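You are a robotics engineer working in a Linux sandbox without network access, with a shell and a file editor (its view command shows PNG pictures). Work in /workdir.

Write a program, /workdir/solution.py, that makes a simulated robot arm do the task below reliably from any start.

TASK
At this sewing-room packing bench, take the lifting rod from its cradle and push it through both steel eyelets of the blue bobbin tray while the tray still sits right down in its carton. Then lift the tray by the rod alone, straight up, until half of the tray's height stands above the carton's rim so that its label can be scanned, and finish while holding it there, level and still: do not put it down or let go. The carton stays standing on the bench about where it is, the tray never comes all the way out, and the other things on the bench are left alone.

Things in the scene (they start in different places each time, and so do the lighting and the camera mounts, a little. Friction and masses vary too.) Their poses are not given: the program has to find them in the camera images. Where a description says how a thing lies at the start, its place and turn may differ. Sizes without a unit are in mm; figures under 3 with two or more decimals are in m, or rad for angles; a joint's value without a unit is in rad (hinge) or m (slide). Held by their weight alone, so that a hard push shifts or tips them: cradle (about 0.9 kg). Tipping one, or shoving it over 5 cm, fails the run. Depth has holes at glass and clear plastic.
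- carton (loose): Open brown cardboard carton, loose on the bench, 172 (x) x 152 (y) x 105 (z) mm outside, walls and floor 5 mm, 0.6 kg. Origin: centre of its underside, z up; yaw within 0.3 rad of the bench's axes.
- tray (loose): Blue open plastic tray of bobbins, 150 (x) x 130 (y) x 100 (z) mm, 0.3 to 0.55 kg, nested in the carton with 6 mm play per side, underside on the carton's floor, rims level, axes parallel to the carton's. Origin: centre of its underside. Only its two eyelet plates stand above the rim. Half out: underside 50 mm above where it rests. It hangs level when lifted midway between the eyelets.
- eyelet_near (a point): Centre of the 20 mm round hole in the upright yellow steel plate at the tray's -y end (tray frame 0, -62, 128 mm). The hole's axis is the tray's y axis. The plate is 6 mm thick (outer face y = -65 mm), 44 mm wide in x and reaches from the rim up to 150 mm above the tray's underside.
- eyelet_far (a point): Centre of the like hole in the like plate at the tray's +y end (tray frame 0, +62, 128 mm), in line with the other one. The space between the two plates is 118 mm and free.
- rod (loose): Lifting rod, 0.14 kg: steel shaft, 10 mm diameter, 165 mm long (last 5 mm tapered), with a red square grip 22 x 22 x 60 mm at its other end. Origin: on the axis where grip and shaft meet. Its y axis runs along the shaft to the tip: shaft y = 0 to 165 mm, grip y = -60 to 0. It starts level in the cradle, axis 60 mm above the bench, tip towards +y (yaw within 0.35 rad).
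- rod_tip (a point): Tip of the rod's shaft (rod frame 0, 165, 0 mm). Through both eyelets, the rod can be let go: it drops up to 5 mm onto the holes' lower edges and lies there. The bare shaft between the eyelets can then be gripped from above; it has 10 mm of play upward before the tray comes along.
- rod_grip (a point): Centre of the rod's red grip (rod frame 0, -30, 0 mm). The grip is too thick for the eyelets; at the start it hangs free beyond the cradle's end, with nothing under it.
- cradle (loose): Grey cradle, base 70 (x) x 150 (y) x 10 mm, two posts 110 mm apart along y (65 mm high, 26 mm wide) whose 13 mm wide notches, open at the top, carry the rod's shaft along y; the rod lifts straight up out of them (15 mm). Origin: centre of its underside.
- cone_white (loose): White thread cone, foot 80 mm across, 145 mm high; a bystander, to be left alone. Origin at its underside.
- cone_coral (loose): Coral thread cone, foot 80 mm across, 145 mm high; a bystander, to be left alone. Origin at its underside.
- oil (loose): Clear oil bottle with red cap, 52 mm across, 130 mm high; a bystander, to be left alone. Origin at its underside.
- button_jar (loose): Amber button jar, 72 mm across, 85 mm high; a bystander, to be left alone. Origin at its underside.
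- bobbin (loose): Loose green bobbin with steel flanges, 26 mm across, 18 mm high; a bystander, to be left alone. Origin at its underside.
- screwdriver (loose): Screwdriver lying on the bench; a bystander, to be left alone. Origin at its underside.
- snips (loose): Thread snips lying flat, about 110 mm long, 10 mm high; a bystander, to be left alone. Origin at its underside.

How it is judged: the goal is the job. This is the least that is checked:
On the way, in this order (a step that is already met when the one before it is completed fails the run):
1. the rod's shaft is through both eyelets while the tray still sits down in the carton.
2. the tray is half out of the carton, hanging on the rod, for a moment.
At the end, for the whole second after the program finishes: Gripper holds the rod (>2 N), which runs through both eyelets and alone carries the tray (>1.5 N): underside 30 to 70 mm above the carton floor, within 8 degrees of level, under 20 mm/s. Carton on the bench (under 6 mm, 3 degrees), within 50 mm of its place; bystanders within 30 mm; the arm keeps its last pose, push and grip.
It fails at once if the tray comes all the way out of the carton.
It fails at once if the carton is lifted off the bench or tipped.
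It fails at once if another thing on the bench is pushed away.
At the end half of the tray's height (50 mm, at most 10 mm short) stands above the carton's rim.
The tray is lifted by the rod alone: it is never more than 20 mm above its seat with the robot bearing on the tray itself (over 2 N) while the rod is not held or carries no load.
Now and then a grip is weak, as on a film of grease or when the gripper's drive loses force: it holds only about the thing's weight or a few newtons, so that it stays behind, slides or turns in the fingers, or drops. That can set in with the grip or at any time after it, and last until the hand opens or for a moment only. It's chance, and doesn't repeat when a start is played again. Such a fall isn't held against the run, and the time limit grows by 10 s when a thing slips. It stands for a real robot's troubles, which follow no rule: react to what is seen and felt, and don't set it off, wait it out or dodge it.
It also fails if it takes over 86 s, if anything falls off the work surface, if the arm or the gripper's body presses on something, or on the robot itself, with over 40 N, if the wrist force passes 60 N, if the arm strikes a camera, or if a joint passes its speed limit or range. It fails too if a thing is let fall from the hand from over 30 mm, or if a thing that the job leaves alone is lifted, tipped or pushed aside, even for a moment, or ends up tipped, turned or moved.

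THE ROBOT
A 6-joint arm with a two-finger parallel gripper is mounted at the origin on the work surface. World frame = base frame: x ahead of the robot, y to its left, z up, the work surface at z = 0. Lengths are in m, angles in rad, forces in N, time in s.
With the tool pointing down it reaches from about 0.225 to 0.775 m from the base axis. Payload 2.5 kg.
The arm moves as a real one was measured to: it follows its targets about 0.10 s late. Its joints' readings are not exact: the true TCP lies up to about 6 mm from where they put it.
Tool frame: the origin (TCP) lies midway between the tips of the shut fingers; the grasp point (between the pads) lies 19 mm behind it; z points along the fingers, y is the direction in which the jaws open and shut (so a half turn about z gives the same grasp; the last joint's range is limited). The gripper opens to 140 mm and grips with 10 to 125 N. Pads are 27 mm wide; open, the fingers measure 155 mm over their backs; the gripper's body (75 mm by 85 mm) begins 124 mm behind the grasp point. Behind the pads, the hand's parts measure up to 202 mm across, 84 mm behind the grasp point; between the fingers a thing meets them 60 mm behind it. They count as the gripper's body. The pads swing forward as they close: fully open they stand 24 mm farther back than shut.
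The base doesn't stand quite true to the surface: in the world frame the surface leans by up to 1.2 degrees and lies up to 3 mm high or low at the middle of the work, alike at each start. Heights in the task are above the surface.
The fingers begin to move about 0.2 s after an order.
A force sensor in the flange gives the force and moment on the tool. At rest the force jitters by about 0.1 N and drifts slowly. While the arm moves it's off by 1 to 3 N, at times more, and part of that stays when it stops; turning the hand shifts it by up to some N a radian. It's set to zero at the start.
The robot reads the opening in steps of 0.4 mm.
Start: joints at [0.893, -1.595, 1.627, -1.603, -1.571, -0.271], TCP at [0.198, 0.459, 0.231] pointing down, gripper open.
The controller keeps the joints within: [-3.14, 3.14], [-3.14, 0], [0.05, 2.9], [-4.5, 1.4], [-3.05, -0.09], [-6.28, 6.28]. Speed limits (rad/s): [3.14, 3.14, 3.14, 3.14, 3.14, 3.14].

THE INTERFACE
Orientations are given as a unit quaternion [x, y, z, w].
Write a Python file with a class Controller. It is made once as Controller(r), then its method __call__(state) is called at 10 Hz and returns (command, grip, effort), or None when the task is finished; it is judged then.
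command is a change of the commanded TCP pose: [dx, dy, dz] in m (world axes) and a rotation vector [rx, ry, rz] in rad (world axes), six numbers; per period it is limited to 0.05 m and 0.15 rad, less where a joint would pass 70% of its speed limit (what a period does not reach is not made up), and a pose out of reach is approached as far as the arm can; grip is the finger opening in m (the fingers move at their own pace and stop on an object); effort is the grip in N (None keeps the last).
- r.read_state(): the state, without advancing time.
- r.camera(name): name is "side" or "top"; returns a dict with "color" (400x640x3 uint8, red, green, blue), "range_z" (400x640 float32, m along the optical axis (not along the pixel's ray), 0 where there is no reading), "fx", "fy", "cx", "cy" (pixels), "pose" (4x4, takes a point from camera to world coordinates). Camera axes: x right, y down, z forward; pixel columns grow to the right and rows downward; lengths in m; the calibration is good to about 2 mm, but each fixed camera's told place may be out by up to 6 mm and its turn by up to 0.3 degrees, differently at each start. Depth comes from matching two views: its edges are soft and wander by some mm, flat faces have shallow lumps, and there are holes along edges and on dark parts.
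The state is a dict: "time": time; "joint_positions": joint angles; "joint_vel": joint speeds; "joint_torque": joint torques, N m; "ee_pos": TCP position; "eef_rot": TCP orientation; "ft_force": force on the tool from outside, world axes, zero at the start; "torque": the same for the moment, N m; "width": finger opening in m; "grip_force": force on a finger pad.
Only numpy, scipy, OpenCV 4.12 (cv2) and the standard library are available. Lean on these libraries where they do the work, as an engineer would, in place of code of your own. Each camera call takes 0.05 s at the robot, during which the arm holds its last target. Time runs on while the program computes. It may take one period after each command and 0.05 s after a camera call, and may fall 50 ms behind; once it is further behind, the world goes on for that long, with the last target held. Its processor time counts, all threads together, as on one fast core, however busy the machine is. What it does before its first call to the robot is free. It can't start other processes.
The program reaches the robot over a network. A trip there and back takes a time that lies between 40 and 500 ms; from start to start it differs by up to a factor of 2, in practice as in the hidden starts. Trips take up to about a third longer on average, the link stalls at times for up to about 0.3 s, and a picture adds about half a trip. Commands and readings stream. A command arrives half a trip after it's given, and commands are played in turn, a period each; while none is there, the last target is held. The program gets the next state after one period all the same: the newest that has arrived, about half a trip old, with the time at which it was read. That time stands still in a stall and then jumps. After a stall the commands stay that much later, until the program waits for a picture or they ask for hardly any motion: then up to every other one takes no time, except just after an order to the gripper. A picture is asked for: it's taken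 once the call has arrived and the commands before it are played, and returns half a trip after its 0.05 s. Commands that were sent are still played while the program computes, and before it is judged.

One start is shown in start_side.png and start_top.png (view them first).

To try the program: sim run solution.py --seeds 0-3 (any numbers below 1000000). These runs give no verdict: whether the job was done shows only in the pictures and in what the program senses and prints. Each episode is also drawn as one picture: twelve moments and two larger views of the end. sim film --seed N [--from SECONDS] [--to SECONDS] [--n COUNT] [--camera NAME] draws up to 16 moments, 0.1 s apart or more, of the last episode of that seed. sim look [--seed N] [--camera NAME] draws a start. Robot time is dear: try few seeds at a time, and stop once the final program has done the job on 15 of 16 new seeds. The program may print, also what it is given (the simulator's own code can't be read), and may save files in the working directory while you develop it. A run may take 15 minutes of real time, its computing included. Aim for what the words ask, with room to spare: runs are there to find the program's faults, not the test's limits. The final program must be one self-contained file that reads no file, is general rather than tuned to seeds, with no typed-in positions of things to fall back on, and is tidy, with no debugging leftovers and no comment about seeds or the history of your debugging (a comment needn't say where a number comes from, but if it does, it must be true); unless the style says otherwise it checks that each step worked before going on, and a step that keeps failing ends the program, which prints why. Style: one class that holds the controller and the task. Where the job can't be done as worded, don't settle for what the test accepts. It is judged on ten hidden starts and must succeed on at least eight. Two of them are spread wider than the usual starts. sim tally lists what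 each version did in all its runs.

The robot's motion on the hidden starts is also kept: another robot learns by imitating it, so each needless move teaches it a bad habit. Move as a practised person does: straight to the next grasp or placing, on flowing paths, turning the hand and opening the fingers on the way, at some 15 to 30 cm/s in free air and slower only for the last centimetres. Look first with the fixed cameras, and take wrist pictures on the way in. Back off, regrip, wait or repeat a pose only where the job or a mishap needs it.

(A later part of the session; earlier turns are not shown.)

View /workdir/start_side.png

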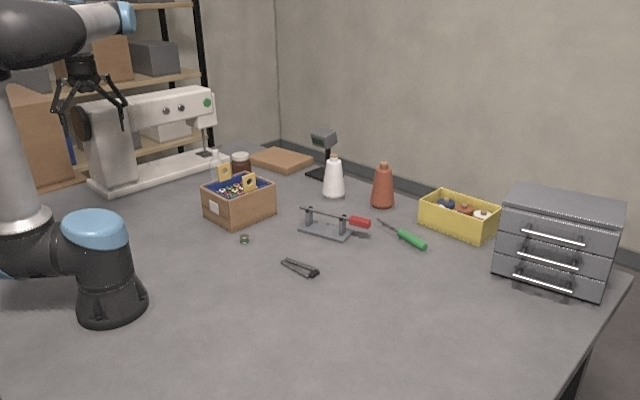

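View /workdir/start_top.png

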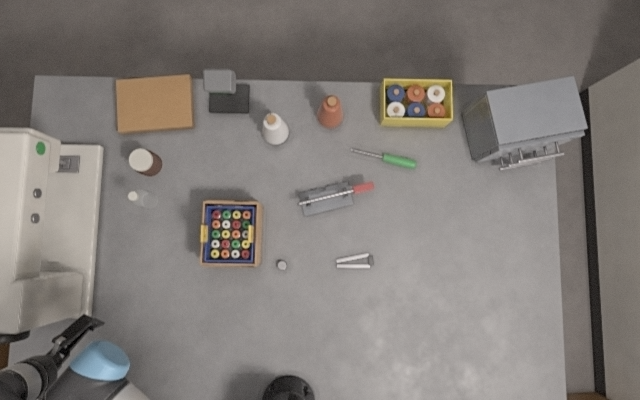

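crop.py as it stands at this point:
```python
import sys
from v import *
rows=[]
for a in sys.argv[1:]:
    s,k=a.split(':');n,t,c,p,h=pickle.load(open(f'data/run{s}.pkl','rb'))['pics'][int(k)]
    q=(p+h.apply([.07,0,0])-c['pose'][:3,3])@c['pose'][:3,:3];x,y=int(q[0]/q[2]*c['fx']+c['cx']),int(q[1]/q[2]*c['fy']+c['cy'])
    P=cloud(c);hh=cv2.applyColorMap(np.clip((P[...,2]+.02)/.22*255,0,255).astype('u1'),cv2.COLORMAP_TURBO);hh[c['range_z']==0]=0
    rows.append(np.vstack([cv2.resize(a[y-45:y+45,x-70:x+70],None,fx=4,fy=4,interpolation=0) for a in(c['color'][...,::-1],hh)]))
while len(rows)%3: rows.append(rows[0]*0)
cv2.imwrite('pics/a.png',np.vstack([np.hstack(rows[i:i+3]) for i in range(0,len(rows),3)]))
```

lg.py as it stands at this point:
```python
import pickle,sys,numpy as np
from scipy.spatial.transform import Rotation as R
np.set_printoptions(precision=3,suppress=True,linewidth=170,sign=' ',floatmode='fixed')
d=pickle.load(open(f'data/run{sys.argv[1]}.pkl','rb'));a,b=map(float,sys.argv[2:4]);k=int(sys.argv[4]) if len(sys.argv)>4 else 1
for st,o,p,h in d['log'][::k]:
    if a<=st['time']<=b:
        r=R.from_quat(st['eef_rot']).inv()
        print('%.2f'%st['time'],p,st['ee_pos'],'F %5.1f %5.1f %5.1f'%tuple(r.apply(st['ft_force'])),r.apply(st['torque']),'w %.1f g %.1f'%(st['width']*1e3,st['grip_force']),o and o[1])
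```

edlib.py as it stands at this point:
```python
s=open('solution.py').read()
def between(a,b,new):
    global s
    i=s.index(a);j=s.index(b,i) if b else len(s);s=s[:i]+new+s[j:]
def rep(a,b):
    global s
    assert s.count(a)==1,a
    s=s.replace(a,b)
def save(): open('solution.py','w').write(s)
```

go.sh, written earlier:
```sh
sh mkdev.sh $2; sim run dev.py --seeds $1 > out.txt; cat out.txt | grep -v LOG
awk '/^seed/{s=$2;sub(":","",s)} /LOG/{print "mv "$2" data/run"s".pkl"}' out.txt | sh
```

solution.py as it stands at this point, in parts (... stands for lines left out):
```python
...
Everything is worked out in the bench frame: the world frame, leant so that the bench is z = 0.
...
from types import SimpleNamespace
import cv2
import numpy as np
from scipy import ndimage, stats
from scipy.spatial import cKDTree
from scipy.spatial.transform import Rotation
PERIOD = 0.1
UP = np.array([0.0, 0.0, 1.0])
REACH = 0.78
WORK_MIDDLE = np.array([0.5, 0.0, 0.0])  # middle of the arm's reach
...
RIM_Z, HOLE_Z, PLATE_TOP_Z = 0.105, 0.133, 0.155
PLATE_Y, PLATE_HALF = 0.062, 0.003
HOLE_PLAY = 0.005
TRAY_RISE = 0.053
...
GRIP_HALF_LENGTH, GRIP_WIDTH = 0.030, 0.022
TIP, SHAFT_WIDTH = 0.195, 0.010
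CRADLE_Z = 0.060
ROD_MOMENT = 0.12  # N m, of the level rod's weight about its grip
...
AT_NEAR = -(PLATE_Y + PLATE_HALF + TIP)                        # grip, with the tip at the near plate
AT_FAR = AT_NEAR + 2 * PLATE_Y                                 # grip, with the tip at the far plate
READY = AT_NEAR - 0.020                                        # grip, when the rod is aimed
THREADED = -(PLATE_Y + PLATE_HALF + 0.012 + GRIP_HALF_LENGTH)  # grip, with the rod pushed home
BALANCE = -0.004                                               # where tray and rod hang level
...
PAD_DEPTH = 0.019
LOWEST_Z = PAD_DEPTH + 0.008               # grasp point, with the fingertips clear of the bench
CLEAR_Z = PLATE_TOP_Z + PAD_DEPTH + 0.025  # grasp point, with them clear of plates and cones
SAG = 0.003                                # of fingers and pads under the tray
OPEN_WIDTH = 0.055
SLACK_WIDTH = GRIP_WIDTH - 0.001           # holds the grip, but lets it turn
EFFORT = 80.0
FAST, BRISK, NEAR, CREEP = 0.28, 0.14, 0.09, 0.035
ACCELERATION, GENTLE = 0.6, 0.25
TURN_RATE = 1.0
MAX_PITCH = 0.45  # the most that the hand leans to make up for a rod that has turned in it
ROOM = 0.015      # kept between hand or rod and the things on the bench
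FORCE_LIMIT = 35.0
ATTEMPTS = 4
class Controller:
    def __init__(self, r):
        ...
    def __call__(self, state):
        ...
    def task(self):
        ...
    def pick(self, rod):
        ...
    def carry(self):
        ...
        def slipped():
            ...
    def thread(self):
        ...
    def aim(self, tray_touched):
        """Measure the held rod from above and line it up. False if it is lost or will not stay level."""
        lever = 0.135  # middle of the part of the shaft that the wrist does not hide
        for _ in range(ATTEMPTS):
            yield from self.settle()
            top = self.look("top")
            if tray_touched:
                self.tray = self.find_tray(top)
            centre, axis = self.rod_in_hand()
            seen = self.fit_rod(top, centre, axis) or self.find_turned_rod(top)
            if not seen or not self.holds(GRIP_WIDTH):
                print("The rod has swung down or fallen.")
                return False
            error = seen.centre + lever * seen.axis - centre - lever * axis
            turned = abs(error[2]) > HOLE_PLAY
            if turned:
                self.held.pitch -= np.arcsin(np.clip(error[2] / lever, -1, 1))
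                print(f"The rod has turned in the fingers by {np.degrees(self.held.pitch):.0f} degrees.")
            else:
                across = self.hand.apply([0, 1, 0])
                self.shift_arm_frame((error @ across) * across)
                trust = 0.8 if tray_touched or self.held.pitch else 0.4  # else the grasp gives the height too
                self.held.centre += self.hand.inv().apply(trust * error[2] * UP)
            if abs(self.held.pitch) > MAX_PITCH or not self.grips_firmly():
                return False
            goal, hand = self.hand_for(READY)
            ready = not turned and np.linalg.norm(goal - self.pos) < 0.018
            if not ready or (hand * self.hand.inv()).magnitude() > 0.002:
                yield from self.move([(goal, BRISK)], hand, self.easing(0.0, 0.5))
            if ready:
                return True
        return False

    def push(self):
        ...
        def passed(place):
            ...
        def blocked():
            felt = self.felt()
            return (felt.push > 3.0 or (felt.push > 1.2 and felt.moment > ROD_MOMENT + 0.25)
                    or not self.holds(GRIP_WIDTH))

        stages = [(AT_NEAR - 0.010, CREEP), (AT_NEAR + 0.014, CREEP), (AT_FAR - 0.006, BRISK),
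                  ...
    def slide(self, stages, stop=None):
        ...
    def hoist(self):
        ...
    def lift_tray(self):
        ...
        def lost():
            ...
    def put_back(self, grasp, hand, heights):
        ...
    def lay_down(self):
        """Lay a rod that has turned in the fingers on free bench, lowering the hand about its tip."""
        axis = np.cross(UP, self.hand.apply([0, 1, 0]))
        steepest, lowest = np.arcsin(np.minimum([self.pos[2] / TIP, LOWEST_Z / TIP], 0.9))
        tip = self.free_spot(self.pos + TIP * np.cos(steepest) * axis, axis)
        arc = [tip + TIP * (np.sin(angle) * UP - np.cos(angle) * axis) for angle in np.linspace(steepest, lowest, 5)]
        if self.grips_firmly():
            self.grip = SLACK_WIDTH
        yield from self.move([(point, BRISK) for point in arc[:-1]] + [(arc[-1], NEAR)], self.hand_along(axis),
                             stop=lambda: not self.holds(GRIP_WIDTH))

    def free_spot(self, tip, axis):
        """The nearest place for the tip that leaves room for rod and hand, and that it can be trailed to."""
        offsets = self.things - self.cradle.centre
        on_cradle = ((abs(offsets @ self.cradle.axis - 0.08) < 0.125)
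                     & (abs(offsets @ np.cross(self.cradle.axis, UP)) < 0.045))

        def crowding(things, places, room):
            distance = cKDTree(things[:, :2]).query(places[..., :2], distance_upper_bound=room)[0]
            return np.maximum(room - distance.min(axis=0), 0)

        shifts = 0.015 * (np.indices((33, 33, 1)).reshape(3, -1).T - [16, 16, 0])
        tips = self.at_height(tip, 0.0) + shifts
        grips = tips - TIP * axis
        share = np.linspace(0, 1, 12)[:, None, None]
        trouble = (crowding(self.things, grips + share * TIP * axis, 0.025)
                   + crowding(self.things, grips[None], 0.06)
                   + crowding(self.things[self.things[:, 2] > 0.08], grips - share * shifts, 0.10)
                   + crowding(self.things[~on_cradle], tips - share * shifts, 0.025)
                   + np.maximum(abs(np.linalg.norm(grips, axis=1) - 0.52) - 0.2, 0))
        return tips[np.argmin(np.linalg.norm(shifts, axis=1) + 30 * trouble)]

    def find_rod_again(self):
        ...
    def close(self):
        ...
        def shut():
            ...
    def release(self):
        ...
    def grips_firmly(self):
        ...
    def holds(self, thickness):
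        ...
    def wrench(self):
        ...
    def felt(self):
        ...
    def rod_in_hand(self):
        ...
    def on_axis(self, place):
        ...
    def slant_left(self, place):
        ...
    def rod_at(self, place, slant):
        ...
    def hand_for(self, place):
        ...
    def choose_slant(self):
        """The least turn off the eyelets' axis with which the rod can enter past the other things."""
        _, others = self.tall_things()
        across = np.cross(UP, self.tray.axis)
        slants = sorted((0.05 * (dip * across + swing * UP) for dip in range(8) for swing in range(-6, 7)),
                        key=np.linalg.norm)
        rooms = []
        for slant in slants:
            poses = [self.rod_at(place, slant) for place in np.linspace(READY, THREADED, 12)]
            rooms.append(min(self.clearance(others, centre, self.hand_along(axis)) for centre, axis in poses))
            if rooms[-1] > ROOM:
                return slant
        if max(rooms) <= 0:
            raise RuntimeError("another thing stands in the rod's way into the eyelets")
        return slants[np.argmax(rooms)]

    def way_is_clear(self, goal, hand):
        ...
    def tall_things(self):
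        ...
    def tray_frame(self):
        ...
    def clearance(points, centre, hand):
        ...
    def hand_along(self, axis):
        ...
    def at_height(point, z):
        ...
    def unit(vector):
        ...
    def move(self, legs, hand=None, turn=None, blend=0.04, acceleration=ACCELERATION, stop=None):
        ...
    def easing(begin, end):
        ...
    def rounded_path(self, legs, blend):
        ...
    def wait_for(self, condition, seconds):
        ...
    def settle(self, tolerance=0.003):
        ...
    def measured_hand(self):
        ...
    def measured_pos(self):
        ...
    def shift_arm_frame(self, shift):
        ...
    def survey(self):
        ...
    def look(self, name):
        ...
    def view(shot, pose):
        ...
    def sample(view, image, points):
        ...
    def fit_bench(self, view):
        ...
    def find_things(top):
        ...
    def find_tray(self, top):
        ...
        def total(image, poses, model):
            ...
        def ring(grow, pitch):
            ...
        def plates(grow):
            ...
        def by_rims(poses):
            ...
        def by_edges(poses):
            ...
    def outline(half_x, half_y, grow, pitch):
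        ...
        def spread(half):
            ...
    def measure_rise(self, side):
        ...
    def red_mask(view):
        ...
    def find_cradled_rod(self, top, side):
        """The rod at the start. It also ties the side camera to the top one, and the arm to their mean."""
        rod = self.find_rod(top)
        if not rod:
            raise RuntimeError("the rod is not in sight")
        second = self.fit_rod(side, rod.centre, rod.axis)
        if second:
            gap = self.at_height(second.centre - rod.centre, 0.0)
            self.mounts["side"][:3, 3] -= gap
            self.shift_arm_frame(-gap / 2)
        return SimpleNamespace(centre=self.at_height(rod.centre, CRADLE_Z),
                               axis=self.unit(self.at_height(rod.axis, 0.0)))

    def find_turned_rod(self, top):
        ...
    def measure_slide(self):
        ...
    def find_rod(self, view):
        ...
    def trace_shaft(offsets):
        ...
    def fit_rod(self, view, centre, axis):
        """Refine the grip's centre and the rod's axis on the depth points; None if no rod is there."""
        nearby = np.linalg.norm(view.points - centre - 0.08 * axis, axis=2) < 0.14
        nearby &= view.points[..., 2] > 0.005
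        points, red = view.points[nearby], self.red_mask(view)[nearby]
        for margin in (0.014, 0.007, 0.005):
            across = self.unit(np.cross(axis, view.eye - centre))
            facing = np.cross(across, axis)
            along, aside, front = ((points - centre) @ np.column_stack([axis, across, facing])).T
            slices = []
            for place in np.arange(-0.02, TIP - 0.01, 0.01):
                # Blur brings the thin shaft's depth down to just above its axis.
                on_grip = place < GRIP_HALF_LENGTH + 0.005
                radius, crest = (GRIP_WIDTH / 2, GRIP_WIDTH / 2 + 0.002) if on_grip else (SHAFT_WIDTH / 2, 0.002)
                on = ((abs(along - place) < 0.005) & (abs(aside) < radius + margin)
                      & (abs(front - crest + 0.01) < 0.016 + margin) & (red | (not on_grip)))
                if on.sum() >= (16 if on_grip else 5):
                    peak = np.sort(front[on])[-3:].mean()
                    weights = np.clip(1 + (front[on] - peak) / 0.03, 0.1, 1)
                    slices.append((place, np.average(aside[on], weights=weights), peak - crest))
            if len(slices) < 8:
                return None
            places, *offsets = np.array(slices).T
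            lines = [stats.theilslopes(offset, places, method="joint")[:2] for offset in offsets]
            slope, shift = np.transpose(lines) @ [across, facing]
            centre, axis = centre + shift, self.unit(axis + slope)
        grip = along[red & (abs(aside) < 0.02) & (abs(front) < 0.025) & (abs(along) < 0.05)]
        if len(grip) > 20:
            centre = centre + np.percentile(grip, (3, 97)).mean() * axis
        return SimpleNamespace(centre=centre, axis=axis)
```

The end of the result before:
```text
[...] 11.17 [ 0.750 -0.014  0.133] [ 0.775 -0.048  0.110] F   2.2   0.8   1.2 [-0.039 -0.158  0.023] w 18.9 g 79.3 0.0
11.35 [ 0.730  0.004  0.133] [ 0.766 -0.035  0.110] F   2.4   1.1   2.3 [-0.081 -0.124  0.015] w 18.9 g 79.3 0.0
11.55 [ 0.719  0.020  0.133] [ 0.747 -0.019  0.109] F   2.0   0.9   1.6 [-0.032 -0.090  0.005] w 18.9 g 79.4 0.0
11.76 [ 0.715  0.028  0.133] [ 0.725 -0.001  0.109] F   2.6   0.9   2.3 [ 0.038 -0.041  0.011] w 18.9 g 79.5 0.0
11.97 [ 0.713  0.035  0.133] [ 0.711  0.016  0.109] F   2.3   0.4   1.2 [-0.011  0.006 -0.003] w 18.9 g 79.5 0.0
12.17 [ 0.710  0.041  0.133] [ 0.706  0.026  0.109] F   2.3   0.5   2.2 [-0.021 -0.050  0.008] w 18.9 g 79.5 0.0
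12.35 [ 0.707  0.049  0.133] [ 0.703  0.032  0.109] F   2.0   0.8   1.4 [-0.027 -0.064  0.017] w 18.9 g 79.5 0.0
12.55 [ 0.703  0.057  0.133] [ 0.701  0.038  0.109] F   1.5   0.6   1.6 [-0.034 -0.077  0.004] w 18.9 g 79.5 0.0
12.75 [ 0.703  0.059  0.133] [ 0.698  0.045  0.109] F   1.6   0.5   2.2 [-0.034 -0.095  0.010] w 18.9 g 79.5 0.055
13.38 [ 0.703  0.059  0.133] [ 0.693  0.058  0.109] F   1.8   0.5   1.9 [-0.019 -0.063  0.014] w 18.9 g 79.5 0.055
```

```bash
cd /workdir; python3 crop.py 22:2 9:2 16:2 16:4 12:2 1:2; python3 lg.py 16 17.3 18.3;  python3 - <<'E'
import pickle,numpy as np
d=pickle.load(open('/workdir/data/run22.pkl','rb'))
for s,o,p,h in d['log']:
    if np.linalg.norm(s['ft_force'])>7: print(s['time'],p.round(3),s['ft_force'].round(1),s['width'],s['grip_force'],o[1])
E
```

View /workdir/pics/a.png

```text
17.36 [ 0.634 -0.094  0.147] [ 0.631 -0.090  0.128] F  -1.2   2.4   1.0 [-0.098 -0.289 -0.048] w 16.6 g 80.5 0.0
17.96 [ 0.632 -0.094  0.147] [ 0.631 -0.090  0.128] F  -0.0   2.6   1.1 [-0.124 -0.180 -0.056] w 16.6 g 80.5 0.0
18.07 [ 0.632 -0.094  0.147] [ 0.631 -0.090  0.128] F   0.2   2.5   1.1 [-0.142 -0.164 -0.061] w 16.6 g 80.5 0.0
18.18 [ 0.632 -0.093  0.147] [ 0.630 -0.090  0.128] F   0.0   2.7   1.0 [-0.140 -0.169 -0.054] w 16.6 g 80.5 0.0
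33.3417 [ 0.656 -0.118  0.027] [ 0.9 -1.1  8. ] 0.021168000000000003 13.305766135454178 0.055
33.4583 [ 0.656 -0.118  0.027] [-3.   4.6 26.5] 0.021168000000000003 14.789742082357407 0.055
33.5583 [ 0.656 -0.118  0.027] [-5.2  5.1 29.9] 0.021168000000000003 15.15755608677864 0.055
```

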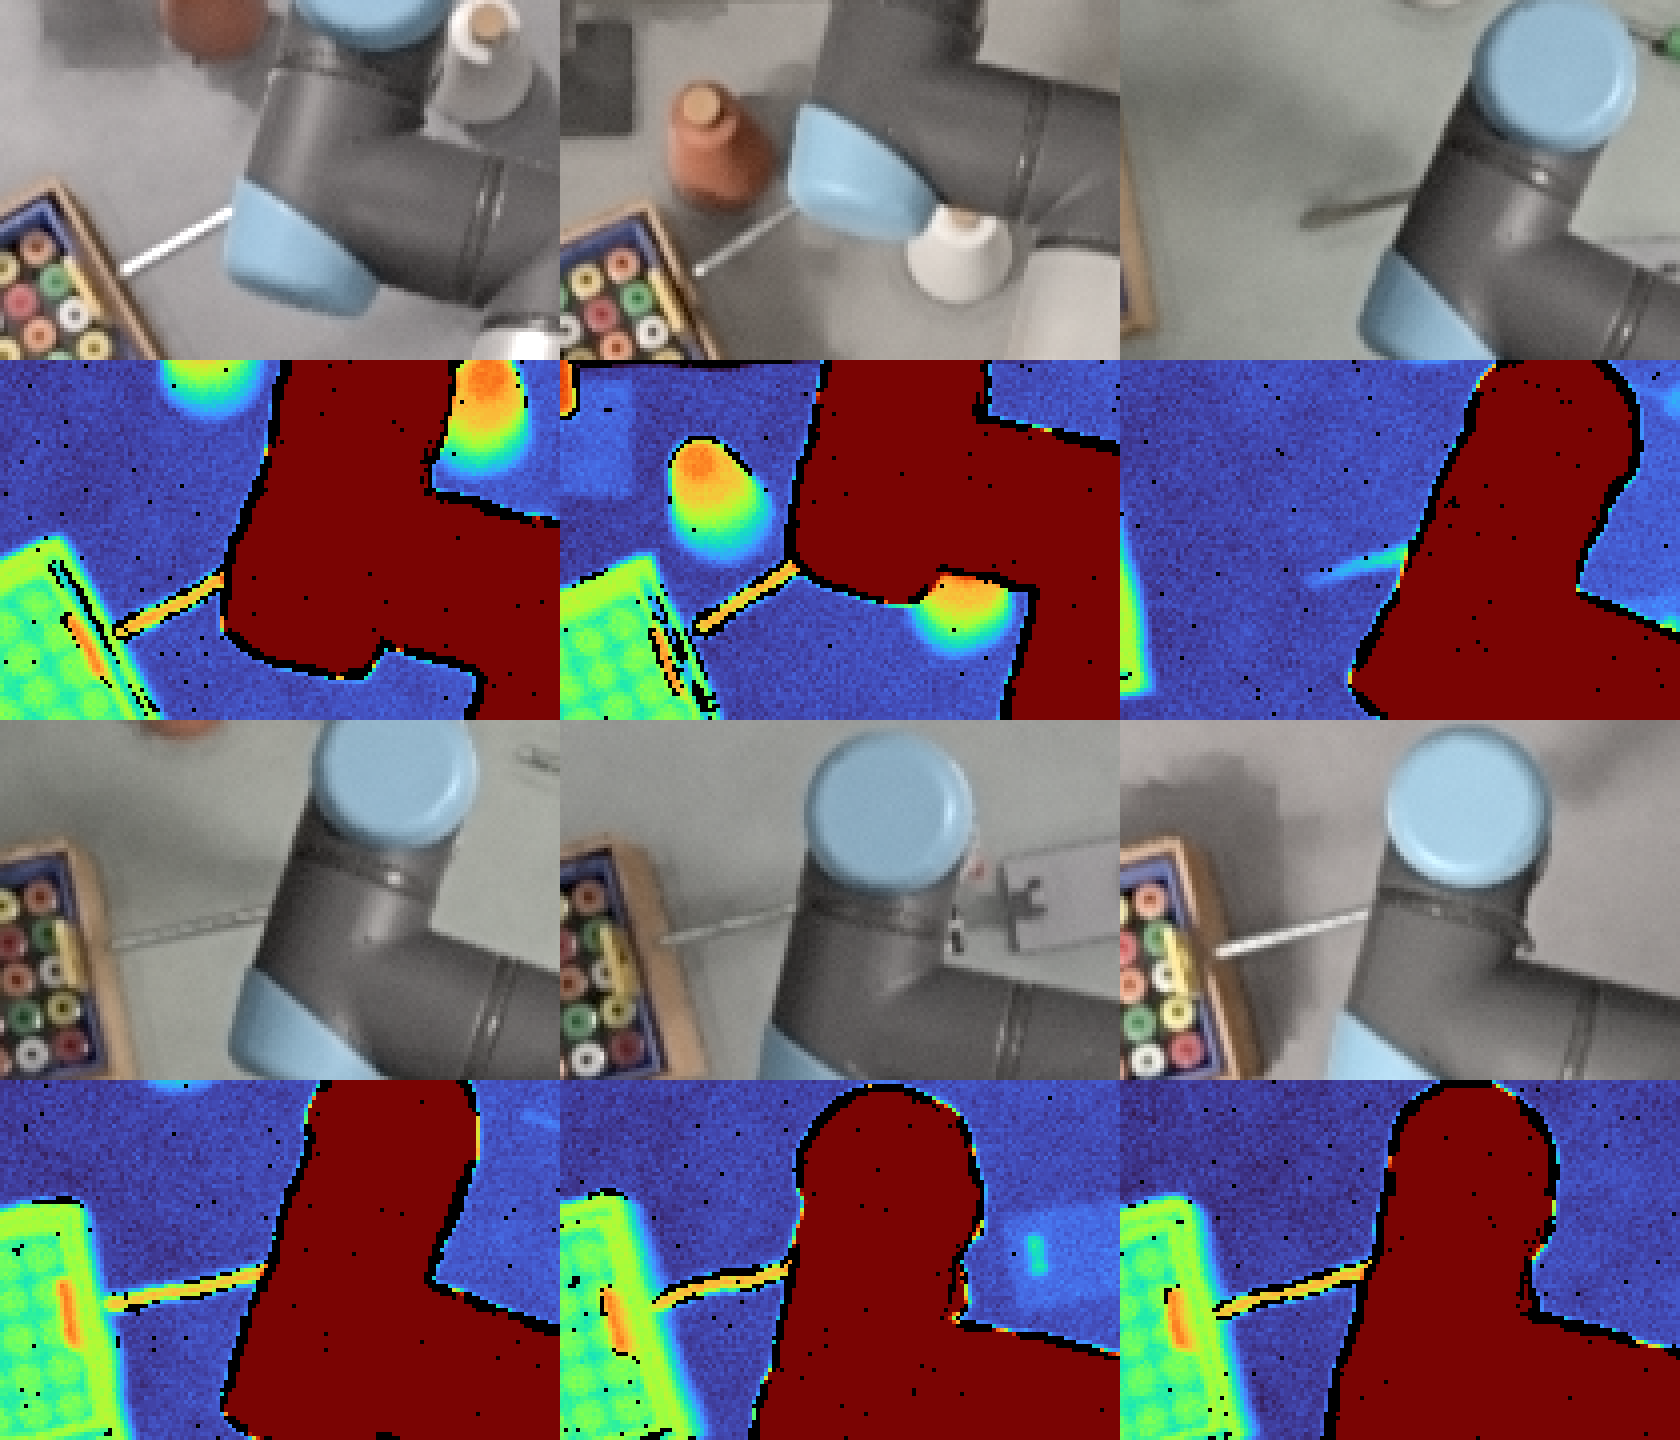

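```bash
cd /workdir; python3 lg.py 22 15 17.3 | cut -c1-110; python3 - <<'E'
from edlib import *
rep('''        lever = 0.135  # middle of the part of the shaft that the wrist does not hide
''','')
rep('''            error = seen.centre + lever''','''            lever = seen.middle  # the wrist hides the grip and much of the shaft
            error = seen.centre + lever''')
rep("np.arange(-0.02, TIP - 0.01, 0.01)","np.arange(-0.023, TIP - 0.005, 0.01)")
rep("(SHAFT_WIDTH / 2, 0.002)","(SHAFT_WIDTH / 2, 0.001)")
rep("if len(slices) < 8:","if len(slices) < 3:")
rep("        return SimpleNamespace(centre=centre, axis=axis)\n","        return SimpleNamespace(centre=centre, axis=axis, middle=places.mean())\n")
rep('''"""Refine the grip's centre and the rod's axis on the depth points; None if no rod is there."""''','''"""Refine the grip's centre and the rod's axis on the depth points; None if no rod is there.

        `middle` is how far from the grip's centre the middle of the seen part lies.
        """''')
rep('''        if second:
''','''        if second and np.linalg.norm(second.centre - rod.centre) < 0.025:
''')
rep('''            return (felt.push > 3.0 or (felt.push > 1.2 and felt.moment > ROD_MOMENT + 0.25)
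                    or not self.holds(GRIP_WIDTH))

''','''            return felt.push > 4.0 or (felt.push > 1.2 and felt.moment > 0.28) or not self.holds(GRIP_WIDTH)

        self.state = self.r.read_state()
        self.tare = self.wrench()
''')
rep("LOWEST_Z / TIP], 0.9))","(LOWEST_Z + 0.6 * abs(self.held.centre[2])) / TIP], 0.9))")
rep('''        steepest, lowest = np.arcsin(np.minimum([self.pos[2] / TIP, (LOWEST_Z + 0.6 * abs(self.held.centre[2])) / TIP], 0.9))''','''        heights = np.array([self.pos[2], LOWEST_Z + 0.6 * max(self.held.centre[2], 0.0)])
        steepest, lowest = np.arcsin(np.minimum(heights / TIP, 0.9))''')
rep('''        trouble = (''','''        tall = self.things[self.things[:, 2] > 0.08]
        trouble = (''')
rep('''crowding(self.things[self.things[:, 2] > 0.08], grips - share * shifts, 0.10)
''','''crowding(tall, grips - share * shifts, 0.10)
                   + crowding(tall, tips - share * shifts, 0.06)
''')
rep('''            rooms.append(min(self.clearance(others, centre, self.hand_along(axis)) for centre, axis in poses))
''','''            room = min(self.clearance(others, centre, self.hand_along(axis)) for centre, axis in poses)
            rooms.append(room if np.linalg.norm(poses[0][0][:2]) < REACH + 0.01 else 0.0)
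''')
rep("with which the rod can enter past the other things.","with which the rod enters past other things and in reach.")
save()
E
sh go.sh 9; sh go.sh 22; sh go.sh 27-32 | grep -v -e drawn -e printed
```

```text
15.03 [ 0.628 -0.112  0.181] [ 0.538 -0.152  0.199] F  -0.9   1.1  -0.2 [-0.027  0.032 -0.033] w 54.8 g 0.0 0.
15.14 [ 0.641 -0.106  0.161] [ 0.565 -0.140  0.194] F  -1.2   1.2   0.6 [-0.040  0.017 -0.018] w 54.8 g 0.0 0.
15.24 [ 0.646 -0.104  0.138] [ 0.589 -0.129  0.186] F  -1.7   0.8  -0.8 [-0.045  0.031 -0.023] w 54.8 g 0.0 0.
15.33 [ 0.647 -0.104  0.111] [ 0.610 -0.120  0.176] F  -0.7   0.6  -1.0 [-0.079  0.033 -0.032] w 54.8 g 0.0 0.
15.43 [ 0.647 -0.104  0.090] [ 0.629 -0.112  0.159] F  -2.0  -0.5  -1.8 [-0.145  0.050 -0.034] w 54.8 g 0.0 0.
15.54 [ 0.647 -0.104  0.075] [ 0.641 -0.106  0.137] F  -1.3   1.2  -1.4 [-0.142  0.033 -0.011] w 54.8 g 0.0 0.
15.64 [ 0.647 -0.104  0.065] [ 0.646 -0.105  0.113] F  -0.9   0.6  -1.1 [-0.110  0.056 -0.030] w 54.8 g 0.0 0.
15.73 [ 0.647 -0.104  0.056] [ 0.646 -0.104  0.090] F  -1.7   1.4   0.0 [-0.054  0.040 -0.027] w 54.8 g 0.0 0.
15.84 [ 0.647 -0.104  0.047] [ 0.646 -0.105  0.069] F  -1.2   0.9  -0.0 [-0.039  0.050 -0.023] w 54.8 g 0.0 0.
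15.93 [ 0.647 -0.104  0.038] [ 0.646 -0.105  0.055] F  -1.0   0.5   0.1 [-0.046  0.054 -0.019] w 54.8 g 0.0 0.
16.03 [ 0.647 -0.104  0.030] [ 0.646 -0.105  0.045] F  -1.1   1.2  -0.2 [-0.048  0.038 -0.019] w 54.8 g 0.0 0.
16.12 [ 0.647 -0.104  0.027] [ 0.646 -0.105  0.037] F  -1.7   0.2  -0.9 [-0.040  0.059 -0.026] w 54.8 g 0.0 0.
16.24 [ 0.647 -0.104  0.027] [ 0.646 -0.105  0.026] F  -2.5   0.7  -0.5 [-0.036  0.028 -0.018] w 54.8 g 0.0 0.
16.34 [ 0.647 -0.104  0.027] [ 0.646 -0.106  0.018] F  -1.9   0.2  -0.3 [-0.032  0.019 -0.021] w 54.8 g 0.0 0.
16.44 [ 0.647 -0.104  0.027] [ 0.646 -0.106  0.011] F  -1.3   0.0   0.2 [-0.033  0.049 -0.016] w 54.8 g 0.0 0.
16.53 [ 0.647 -0.104  0.027] [ 0.646 -0.106  0.008] F  -1.4   0.6  -0.4 [-0.047  0.056 -0.017] w 54.8 g 0.0 0.
16.63 [ 0.647 -0.104  0.027] [ 0.646 -0.106  0.008] F  -1.5   0.5  -0.7 [-0.025  0.059 -0.016] w 54.8 g 0.0 0.
16.74 [ 0.647 -0.104  0.027] [ 0.646 -0.106  0.008] F  -1.6   0.7  -0.6 [-0.022  0.043 -0.028] w 30.6 g 0.0 0.
16.84 [ 0.647 -0.104  0.030] [ 0.646 -0.106  0.008] F   0.1  -0.3  -5.4 [ 0.243  0.520 -0.045] w 17.0 g 81.2 0
16.94 [ 0.647 -0.104  0.037] [ 0.646 -0.106  0.008] F  -0.3   0.0  -4.9 [ 0.153  0.422 -0.047] w 17.0 g 81.2 0
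17.04 [ 0.647 -0.104  0.046] [ 0.646 -0.106  0.008] F  -1.2   0.4  -3.3 [-0.008  0.079 -0.012] w 17.0 g 81.2 0
17.14 [ 0.647 -0.104  0.045] [ 0.646 -0.106  0.009] F  -1.3   0.6   0.6 [-0.051  0.040 -0.009] w 21.2 g 12.8 0
17.24 [ 0.647 -0.104  0.042] [ 0.646 -0.106  0.013] F  -1.5   0.5   0.9 [-0.043  0.073 -0.022] w 21.2 g 11.8 0
seed 9: ran (56.86 s, 1.97 s of it while the program computed)
  peaks (forces smoothed over 0.04 s; joint_speed as a share of its limit): {'wrist_N': 5.0, 'joint_speed': 0.3}
  printed:
      clear False [0.661  0.1572] -0.39 [ 0.3821 -0.2573  0.06  ] [-0.2304 -0.097   0.    ]
      t=9.2 fit [[-1.0, 6.3], [-1.0, 3.0], [-1.1, 0.0]]
    The rod has turned in the fingers by -90 degrees.
      t=15.7 fit [[0.1, 1.4], [-0.1, -1.7], [-0.3, -4.6]]
      clear False [0.6611 0.1573] -0.39 [ 0.6713 -0.2515  0.027 ] [-0.2304 -0.097   0.    ]
      t=22.6 fit [[-0.7, 3.3], [-1.5, 0.9], [-2.2, -1.4]]
    The rod has turned in the fingers by -90 degrees.
      t=28.9 fit [[-0.4, 4.7], [-0.5, 3.9], [-0.6, 3.1]]
      clear False [0.6611 0.1573] -0.39 [ 0.6612 -0.2475  0.0271] [-0.2304 -0.097   0.    ]
      t=35.6 fit [[-0.9, 8.6], [-1.6, 6.0], [-2.3, 3.6]]
    The rod has turned in the fingers by -90 degrees.
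      t=41.9 fit [[1.1, 3.2], [1.7, 1.6], [2.3, 0.0]]
      clear False [0.6611 0.1573] -0.39 [ 0.6801 -0.2323  0.027 ] [-0.2304 -0.097   0.    ]
      t=48.5 fit [[-0.9, 4.6], [-1.7, 1.1], [-2.6, -2.2]]
    The rod has turned in the fingers by -90 degrees.
      t=54.8 fit [[-1.2, 4.5], [-2.4, 3.6], [-3.5, 2.7]]
    Giving up: the rod could not be pushed through the eyelets
seed 9 drawn, picture: /workdir/pics/film_51_9.png
1 run
seed 22: ran (18.16 s, 0.39 s of it while the program computed)
  peaks (forces smoothed over 0.04 s; joint_speed as a share of its limit): {'wrist_N': 6.62, 'joint_speed': 0.31}
  printed:
      clear True [0.5498 0.1854] -0.5 [ 0.4315 -0.2896  0.06  ] [0. 0. 0.]
      t=8.4 fit [[-3.3, -7.4], [-1.7, -3.0], [-0.2, 1.2]]
    Holding the tray 54 mm up, tilted 0.0 degrees, with 6.8 N in the hand.
seed 22 drawn, picture: /workdir/pics/film_52_22.png
1 run
seed 27: ran (17.0 s, 0.48 s of it while the program computed)
  peaks (forces smoothed over 0.04 s; joint_speed as a share of its limit): {'wrist_N': 6.65, 'joint_speed': 0.27}
      clear True [ 0.6853 -0.003 ] 0.34 [ 0.5286 -0.3285  0.06  ] [0. 0. 0.]
      t=7.5 fit [[4.8, -1.6], [5.3, -2.2], [5.7, -2.8]]
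    Holding the tray 52 mm up, tilted 0.6 degrees, with 6.8 N in the hand.
seed 28: ran (17.14 s, 0.46 s of it while the program computed)
  peaks (forces smoothed over 0.04 s; joint_speed as a share of its limit): {'wrist_N': 6.43, 'joint_speed': 0.4}
      clear True [0.5662 0.1253] 0.49 [ 0.5836 -0.1766  0.06  ] [0. 0. 0.]
      t=7.7 fit [[1.9, 0.1], [1.2, -0.7], [0.6, -1.5]]
    Holding the tray 52 mm up, tilted -0.6 degrees, with 6.8 N in the hand.
seed 29: ran (2.15 s, 0.38 s of it while the program computed)
  peaks (forces smoothed over 0.04 s; joint_speed as a share of its limit): {'wrist_N': 0.02, 'joint_speed': 0.0}
    Giving up: the rod is not in sight
seed 30: ran (17.52 s, 0.43 s of it while the program computed)
  peaks (forces smoothed over 0.04 s; joint_speed as a share of its limit): {'wrist_N': 5.0, 'joint_speed': 0.33}
      clear True [0.522  0.1071] 0.17 [ 0.5038 -0.4112  0.06  ] [0. 0. 0.]
      t=8.1 fit [[2.2, -1.0], [3.4, -2.4], [4.4, -3.7]]
    Holding the tray 54 mm up, tilted -1.7 degrees, with 5.3 N in the hand.
seed 31: ran (17.82 s, 0.33 s of it while the program computed)
  peaks (forces smoothed over 0.04 s; joint_speed as a share of its limit): {'wrist_N': 4.95, 'joint_speed': 0.37}
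      clear True [0.4862 0.0662] -0.12 [ 0.6119 -0.3049  0.06  ] [0. 0. 0.]
      t=7.6 fit [[0.2, -1.7], [2.4, -0.7], [4.5, 0.2]]
    Holding the tray 50 mm up, tilted -1.1 degrees, with 5.5 N in the hand.
seed 32: ran (16.78 s, 0.23 s of it while the program computed)
  peaks (forces smoothed over 0.04 s; joint_speed as a share of its limit): {'wrist_N': 5.22, 'joint_speed': 0.33}
      clear True [0.5408 0.2516] -0.06 [ 0.5443 -0.2356  0.06  ] [0. 0. 0.]
      t=7.5 fit [[4.3, -1.2], [3.9, -0.4], [3.6, 0.3]]
    Holding the tray 51 mm up, tilted -0.9 degrees, with 5.3 N in the hand.
6 run
```

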